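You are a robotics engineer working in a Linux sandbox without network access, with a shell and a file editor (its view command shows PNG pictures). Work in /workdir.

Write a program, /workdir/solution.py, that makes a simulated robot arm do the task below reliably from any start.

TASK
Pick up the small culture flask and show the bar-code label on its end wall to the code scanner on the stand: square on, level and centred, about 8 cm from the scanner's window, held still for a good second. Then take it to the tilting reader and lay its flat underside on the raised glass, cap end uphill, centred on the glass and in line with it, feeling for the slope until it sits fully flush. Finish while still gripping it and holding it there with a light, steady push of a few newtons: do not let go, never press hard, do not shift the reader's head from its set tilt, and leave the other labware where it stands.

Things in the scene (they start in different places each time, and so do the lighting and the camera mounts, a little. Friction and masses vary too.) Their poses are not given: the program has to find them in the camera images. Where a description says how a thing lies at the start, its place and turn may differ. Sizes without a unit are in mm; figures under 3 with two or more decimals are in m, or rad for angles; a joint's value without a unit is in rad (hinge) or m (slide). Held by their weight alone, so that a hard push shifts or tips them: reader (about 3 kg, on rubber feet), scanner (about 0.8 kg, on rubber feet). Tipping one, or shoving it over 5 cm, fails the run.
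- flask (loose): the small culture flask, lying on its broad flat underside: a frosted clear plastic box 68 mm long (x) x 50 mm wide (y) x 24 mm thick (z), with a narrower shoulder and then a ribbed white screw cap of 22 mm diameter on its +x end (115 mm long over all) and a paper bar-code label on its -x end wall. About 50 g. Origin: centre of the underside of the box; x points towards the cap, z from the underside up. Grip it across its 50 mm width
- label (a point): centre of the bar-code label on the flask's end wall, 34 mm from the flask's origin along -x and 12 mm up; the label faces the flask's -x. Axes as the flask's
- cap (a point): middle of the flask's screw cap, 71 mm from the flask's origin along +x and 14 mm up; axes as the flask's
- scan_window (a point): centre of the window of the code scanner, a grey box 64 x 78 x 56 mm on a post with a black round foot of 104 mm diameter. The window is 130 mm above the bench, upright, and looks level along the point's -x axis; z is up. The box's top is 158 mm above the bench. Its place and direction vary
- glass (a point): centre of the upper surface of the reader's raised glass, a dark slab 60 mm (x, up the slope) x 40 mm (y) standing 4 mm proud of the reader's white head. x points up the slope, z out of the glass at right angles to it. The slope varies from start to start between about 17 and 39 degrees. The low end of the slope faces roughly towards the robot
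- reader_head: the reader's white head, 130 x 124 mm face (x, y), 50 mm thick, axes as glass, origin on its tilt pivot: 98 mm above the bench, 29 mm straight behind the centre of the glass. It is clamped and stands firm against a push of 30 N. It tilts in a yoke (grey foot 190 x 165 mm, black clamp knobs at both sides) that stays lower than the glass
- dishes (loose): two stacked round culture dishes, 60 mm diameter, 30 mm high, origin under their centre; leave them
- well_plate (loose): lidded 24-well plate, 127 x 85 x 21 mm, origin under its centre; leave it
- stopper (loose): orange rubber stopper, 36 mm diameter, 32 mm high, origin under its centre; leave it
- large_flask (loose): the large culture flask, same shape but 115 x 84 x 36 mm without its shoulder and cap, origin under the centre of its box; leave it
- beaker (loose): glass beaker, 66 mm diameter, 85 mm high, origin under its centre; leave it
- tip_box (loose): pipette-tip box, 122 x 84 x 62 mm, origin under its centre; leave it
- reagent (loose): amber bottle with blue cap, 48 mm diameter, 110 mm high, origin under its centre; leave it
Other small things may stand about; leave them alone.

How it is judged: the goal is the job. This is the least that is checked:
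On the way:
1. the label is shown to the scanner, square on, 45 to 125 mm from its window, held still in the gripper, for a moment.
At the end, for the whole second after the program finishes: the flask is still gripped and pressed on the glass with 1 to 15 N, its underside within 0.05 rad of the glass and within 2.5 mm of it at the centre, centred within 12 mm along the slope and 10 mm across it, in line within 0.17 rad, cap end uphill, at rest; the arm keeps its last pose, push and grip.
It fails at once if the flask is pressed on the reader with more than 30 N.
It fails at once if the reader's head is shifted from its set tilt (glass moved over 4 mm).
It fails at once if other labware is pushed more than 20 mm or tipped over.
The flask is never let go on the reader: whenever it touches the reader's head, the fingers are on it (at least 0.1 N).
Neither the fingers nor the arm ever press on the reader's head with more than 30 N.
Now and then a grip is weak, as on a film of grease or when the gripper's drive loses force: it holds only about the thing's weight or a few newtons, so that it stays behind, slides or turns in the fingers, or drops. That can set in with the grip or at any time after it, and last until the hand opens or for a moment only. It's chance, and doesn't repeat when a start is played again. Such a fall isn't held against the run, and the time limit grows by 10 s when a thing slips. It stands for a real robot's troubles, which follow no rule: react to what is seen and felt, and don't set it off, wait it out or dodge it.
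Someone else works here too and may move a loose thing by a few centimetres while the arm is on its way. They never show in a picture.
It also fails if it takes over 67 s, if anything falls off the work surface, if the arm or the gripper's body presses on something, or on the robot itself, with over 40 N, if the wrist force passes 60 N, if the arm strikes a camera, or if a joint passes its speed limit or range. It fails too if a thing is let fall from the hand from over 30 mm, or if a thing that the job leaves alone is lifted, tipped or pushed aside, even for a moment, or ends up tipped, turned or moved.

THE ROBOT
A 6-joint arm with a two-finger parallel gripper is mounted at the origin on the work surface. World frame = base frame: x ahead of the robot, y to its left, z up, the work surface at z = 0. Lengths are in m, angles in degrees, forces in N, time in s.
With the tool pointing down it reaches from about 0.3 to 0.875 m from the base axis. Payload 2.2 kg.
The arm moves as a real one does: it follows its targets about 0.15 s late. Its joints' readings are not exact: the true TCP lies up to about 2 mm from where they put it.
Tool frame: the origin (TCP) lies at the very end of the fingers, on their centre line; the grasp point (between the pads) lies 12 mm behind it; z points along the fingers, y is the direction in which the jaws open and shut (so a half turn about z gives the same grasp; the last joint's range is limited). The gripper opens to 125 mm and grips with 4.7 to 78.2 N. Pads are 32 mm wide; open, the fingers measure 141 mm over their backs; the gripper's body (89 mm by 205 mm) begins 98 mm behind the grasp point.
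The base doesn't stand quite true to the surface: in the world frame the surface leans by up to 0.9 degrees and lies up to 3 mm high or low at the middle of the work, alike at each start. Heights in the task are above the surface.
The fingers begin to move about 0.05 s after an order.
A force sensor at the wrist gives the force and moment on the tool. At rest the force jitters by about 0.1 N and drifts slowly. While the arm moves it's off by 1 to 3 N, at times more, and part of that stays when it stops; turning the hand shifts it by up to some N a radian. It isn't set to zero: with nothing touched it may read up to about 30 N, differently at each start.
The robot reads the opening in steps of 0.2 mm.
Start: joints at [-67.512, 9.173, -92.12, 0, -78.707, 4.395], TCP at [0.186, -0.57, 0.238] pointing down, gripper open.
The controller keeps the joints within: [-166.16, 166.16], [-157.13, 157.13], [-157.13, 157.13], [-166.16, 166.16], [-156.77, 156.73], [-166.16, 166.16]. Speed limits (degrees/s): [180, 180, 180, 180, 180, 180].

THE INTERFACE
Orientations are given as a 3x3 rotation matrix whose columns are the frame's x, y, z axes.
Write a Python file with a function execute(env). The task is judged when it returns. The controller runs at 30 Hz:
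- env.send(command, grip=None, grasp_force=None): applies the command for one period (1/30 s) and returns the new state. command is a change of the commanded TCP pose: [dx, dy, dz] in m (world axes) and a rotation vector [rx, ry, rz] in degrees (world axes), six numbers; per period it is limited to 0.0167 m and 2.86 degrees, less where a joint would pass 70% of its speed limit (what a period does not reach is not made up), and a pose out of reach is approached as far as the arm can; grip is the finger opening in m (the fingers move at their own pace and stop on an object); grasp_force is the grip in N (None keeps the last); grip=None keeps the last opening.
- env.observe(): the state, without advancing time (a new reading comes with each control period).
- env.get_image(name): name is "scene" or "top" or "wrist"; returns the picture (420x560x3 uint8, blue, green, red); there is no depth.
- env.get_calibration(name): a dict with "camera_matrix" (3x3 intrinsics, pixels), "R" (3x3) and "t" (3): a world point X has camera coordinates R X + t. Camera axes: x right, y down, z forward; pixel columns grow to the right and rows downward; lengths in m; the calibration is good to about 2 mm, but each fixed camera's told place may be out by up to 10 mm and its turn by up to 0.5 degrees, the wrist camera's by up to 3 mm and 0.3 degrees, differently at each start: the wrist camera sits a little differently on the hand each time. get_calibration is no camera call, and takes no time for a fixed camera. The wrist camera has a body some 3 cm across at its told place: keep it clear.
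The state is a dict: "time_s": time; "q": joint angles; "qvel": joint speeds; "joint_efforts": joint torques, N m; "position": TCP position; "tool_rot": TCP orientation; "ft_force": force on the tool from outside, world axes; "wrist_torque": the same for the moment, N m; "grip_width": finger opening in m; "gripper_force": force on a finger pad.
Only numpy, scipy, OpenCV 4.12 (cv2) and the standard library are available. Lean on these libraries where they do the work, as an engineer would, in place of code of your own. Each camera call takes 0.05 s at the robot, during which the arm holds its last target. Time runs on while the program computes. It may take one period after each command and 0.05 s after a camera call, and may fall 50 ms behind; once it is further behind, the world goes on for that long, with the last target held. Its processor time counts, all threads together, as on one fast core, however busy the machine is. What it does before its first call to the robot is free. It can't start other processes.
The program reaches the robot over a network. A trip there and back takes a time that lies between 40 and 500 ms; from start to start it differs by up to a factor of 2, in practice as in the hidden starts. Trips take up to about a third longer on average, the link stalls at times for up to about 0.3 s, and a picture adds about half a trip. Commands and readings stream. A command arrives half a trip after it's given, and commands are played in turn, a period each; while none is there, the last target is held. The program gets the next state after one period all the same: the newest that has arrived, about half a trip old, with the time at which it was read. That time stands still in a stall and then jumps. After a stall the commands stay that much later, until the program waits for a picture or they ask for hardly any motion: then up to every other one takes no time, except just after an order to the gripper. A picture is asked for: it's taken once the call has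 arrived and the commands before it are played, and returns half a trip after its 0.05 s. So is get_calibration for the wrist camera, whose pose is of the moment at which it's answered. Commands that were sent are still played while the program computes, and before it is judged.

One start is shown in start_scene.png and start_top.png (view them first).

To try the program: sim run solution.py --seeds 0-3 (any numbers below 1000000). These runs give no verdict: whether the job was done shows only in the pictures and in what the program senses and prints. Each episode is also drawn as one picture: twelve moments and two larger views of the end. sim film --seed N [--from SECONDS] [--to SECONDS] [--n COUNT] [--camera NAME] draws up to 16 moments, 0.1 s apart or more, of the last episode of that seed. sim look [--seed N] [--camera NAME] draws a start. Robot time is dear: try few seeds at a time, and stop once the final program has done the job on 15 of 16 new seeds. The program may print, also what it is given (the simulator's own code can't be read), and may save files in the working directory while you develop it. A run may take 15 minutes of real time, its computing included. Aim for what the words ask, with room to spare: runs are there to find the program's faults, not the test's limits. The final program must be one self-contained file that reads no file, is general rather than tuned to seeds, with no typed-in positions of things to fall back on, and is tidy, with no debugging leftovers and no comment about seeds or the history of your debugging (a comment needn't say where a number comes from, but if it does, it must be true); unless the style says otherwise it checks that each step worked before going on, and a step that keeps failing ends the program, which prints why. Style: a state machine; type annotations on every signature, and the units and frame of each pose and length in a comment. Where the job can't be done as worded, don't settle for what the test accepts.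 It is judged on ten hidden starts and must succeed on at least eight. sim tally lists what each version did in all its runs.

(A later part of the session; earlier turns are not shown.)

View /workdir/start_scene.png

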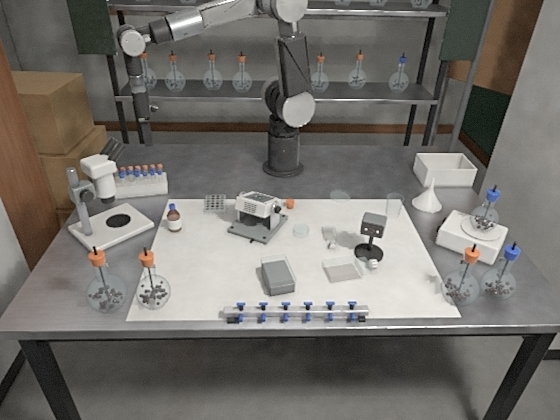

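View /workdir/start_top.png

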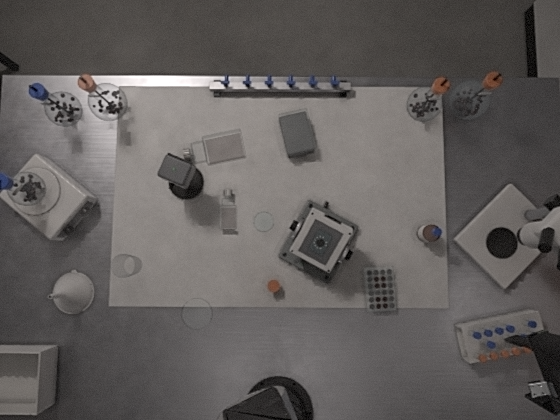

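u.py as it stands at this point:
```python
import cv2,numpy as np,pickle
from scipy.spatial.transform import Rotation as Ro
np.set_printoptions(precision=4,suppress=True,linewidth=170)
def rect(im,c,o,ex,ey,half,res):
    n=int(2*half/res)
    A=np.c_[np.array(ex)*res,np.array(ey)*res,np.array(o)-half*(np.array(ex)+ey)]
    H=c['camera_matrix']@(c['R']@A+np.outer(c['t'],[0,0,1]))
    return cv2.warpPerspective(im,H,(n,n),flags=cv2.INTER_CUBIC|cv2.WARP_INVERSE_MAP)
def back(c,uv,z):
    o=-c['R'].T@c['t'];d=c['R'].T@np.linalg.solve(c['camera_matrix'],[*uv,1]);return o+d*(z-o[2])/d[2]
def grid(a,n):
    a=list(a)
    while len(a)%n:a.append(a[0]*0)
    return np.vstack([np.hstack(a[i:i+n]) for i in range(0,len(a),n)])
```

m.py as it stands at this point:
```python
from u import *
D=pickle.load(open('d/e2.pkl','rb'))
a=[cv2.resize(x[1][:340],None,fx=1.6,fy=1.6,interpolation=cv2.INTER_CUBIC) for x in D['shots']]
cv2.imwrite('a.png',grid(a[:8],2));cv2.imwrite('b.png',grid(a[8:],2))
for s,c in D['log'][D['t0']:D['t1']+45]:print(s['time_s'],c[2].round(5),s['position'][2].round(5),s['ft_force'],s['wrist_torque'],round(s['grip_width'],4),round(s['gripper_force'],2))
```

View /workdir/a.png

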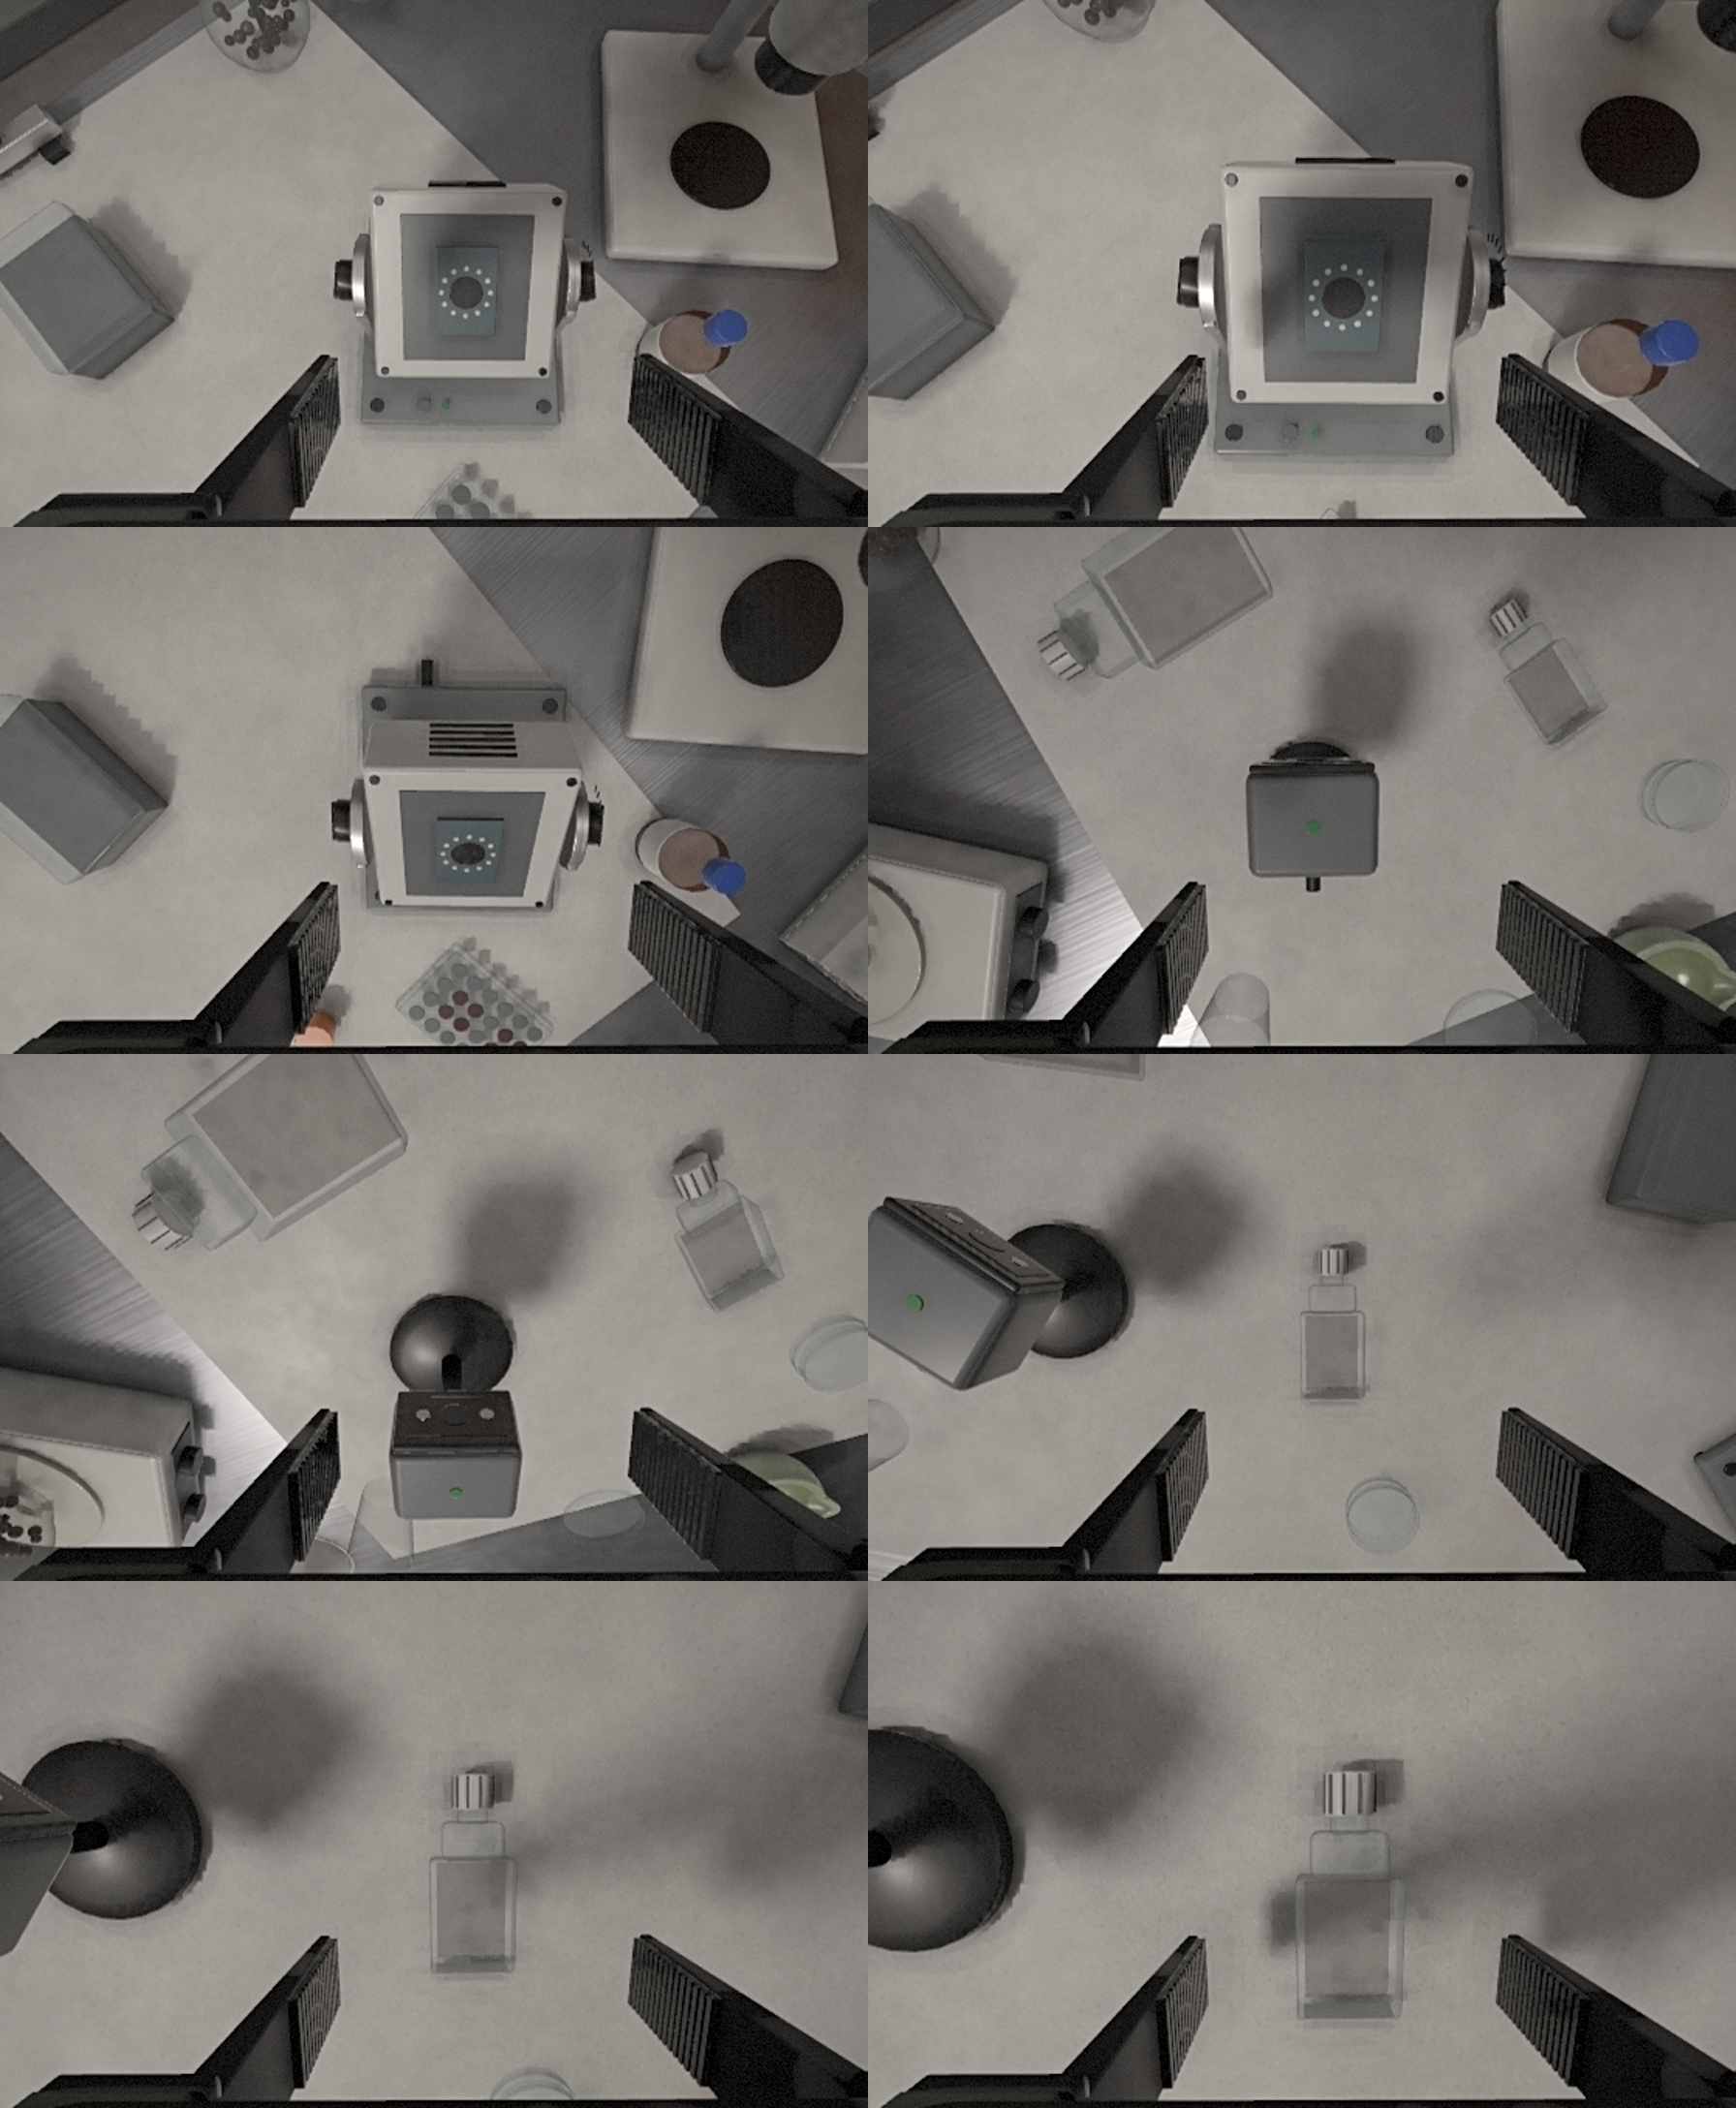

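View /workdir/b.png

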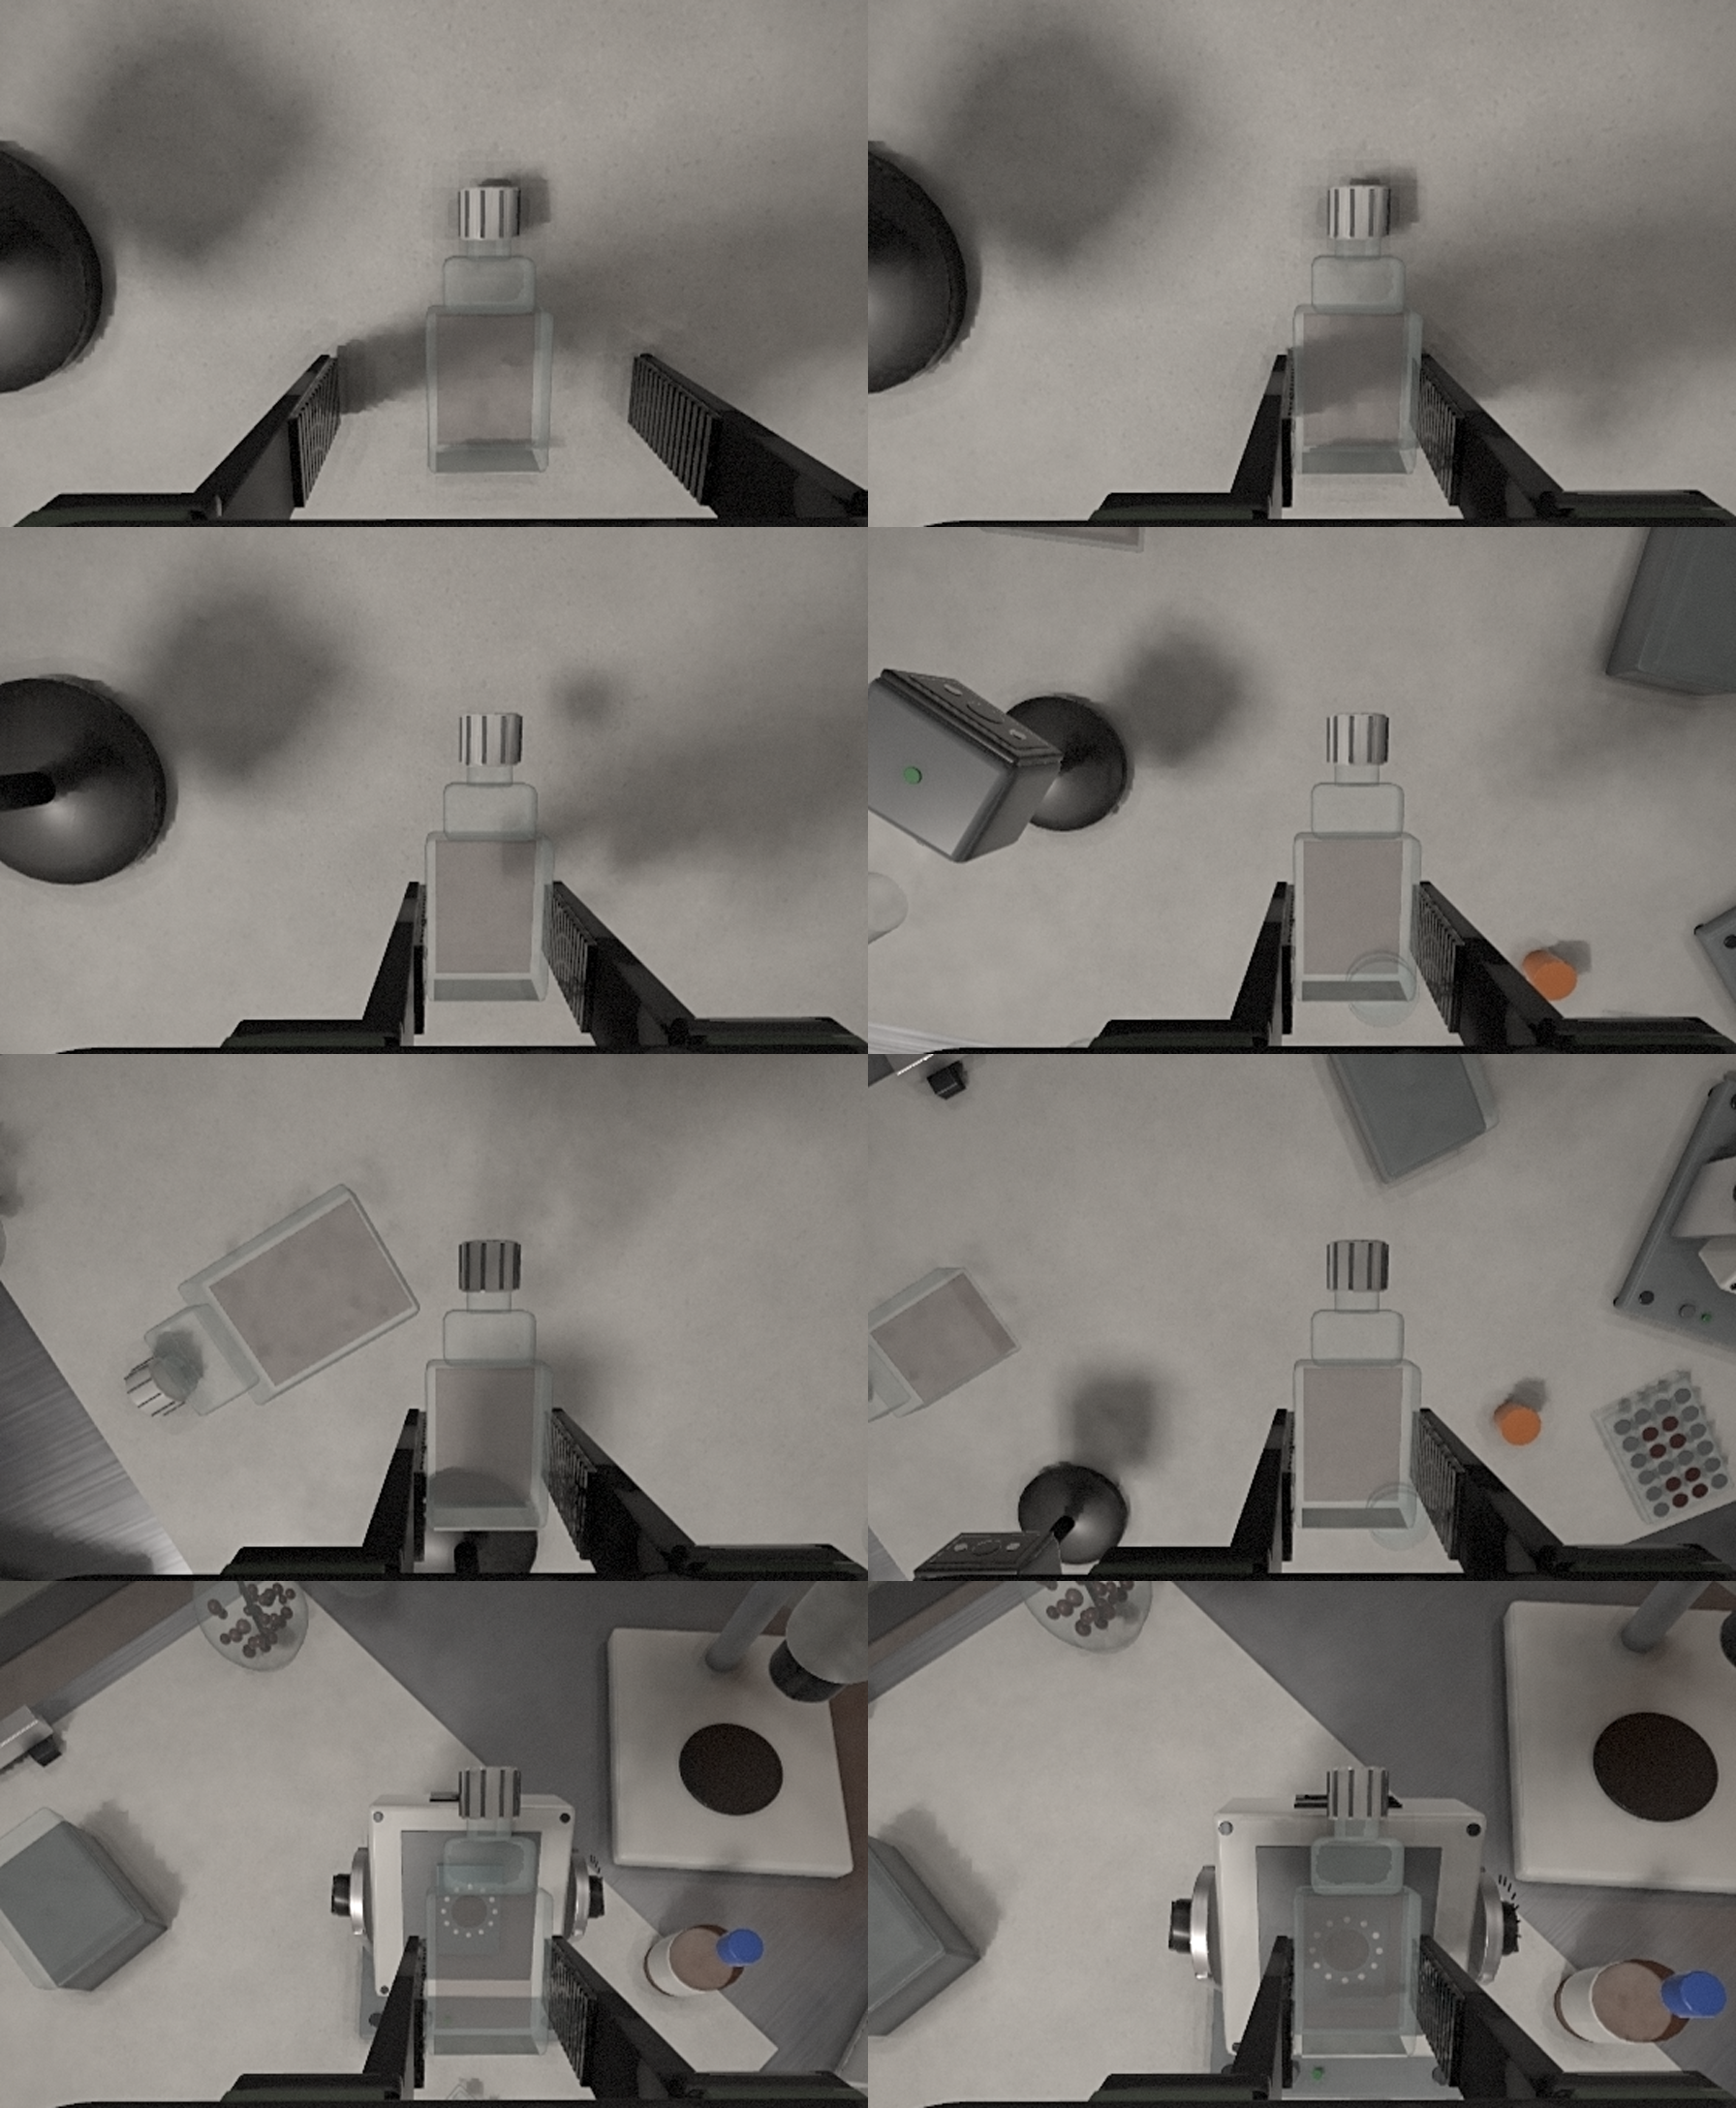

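```bash
cd /workdir; cat > m.py <<E
from u import *
from scipy.optimize import least_squares
S=pickle.load(open('d/e2.pkl','rb'))['shots']
k=1736/1792*1.6
def tri(obs):
    A=np.zeros((3,3));b=np.zeros(3)
    for i,uv in obs:
        c=S[i][2];uv=(np.array(uv)-[(i%2)*868,(i%8//2)*527]+.5)/k-.5
        o=-c['R'].T@c['t'];d=c['R'].T@np.linalg.solve(c['camera_matrix'],[*uv,1]);d/=np.linalg.norm(d);M=np.eye(3)-np.outer(d,d);A+=M;b+=M@o
    return np.linalg.solve(A,b)
P=np.array([tri([(0,a),(1,b),(2,c)]) for a,b,c in [((378,201),(1231,180),(374,779)),((557,201),(1461,181),(572,782)),((385,371),(1241,395),(388,902)),((543,372),(1438,397),(540,904)),((466,293),(1343,297),(468,853))]])
print(P)
ex=P[0]+P[1]-P[2]-P[3];ey=P[0]+P[2]-P[1]-P[3];print(np.linalg.norm(ex)/2,np.linalg.norm(ey)/2);ex/=np.linalg.norm(ex);ey/=np.linalg.norm(ey);n=np.cross(ex,ey);o=P[:4].mean(0);print(ex,ey,n,(P[4]-o)@n)
a=[rect(S[1][1],S[1][2],o,-ey,-ex,.08,.0002),rect(S[1][1],S[1][2],o+n*.0035,-ey,-ex,.08,.0002)]
L=tri([(3,(1313,826)),(4,(455,1493)),(5,(914,1303))]);print(L)
Rz=lambda a:Ro.from_euler('z',a,degrees=True).as_matrix()
R=Rz(-25)
a+=[rect(S[3][1],S[3][2],L-[0,0,.001],-R[:,1],-R[:,0],.08,.0002)]
a+=[rect(S[4][1],S[4][2],L-[0,0,.029]+R[:,0]*.036,R[:,1],[0,0,-1],.08,.0002)]
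R=Rz(12);f=np.array([.5462,.0777,.0013])
a+=[rect(S[11][1],S[11][2],f+[0,0,.2-.0063+.024]+R[:,0]*.02,-R[:,1],-R[:,0],.08,.0002),rect(S[5][1],S[5][2],f+[0,0,.024]+R[:,0]*.02,-R[:,1],-R[:,0],.08,.0002)]
for x in a:
    x[:]=np.clip(x*1.4,0,255)
    for i in range(0,800,50): cv2.line(x,(i,395),(i,405),(0,0,255));cv2.line(x,(395,i),(405,i),(0,0,255))
cv2.imwrite('a.png',grid(a,2)[:])
E
python3 m.py
```

View /workdir/a.png

```text
[[ 0.5995 -0.3483  0.1519]
 [ 0.5243 -0.4296  0.154 ]
 [ 0.5281 -0.2838  0.0872]
 [ 0.4533 -0.3652  0.0883]
 [ 0.5251 -0.3558  0.1229]]
0.11607399447757903 0.11063617147072502
[ 0.6132 -0.5557  0.5614] [ 0.6777  0.7352 -0.0148] [-0.4046  0.3895  0.8274] 0.0029398799184094946
[0.5561 0.2939 0.1604]
```

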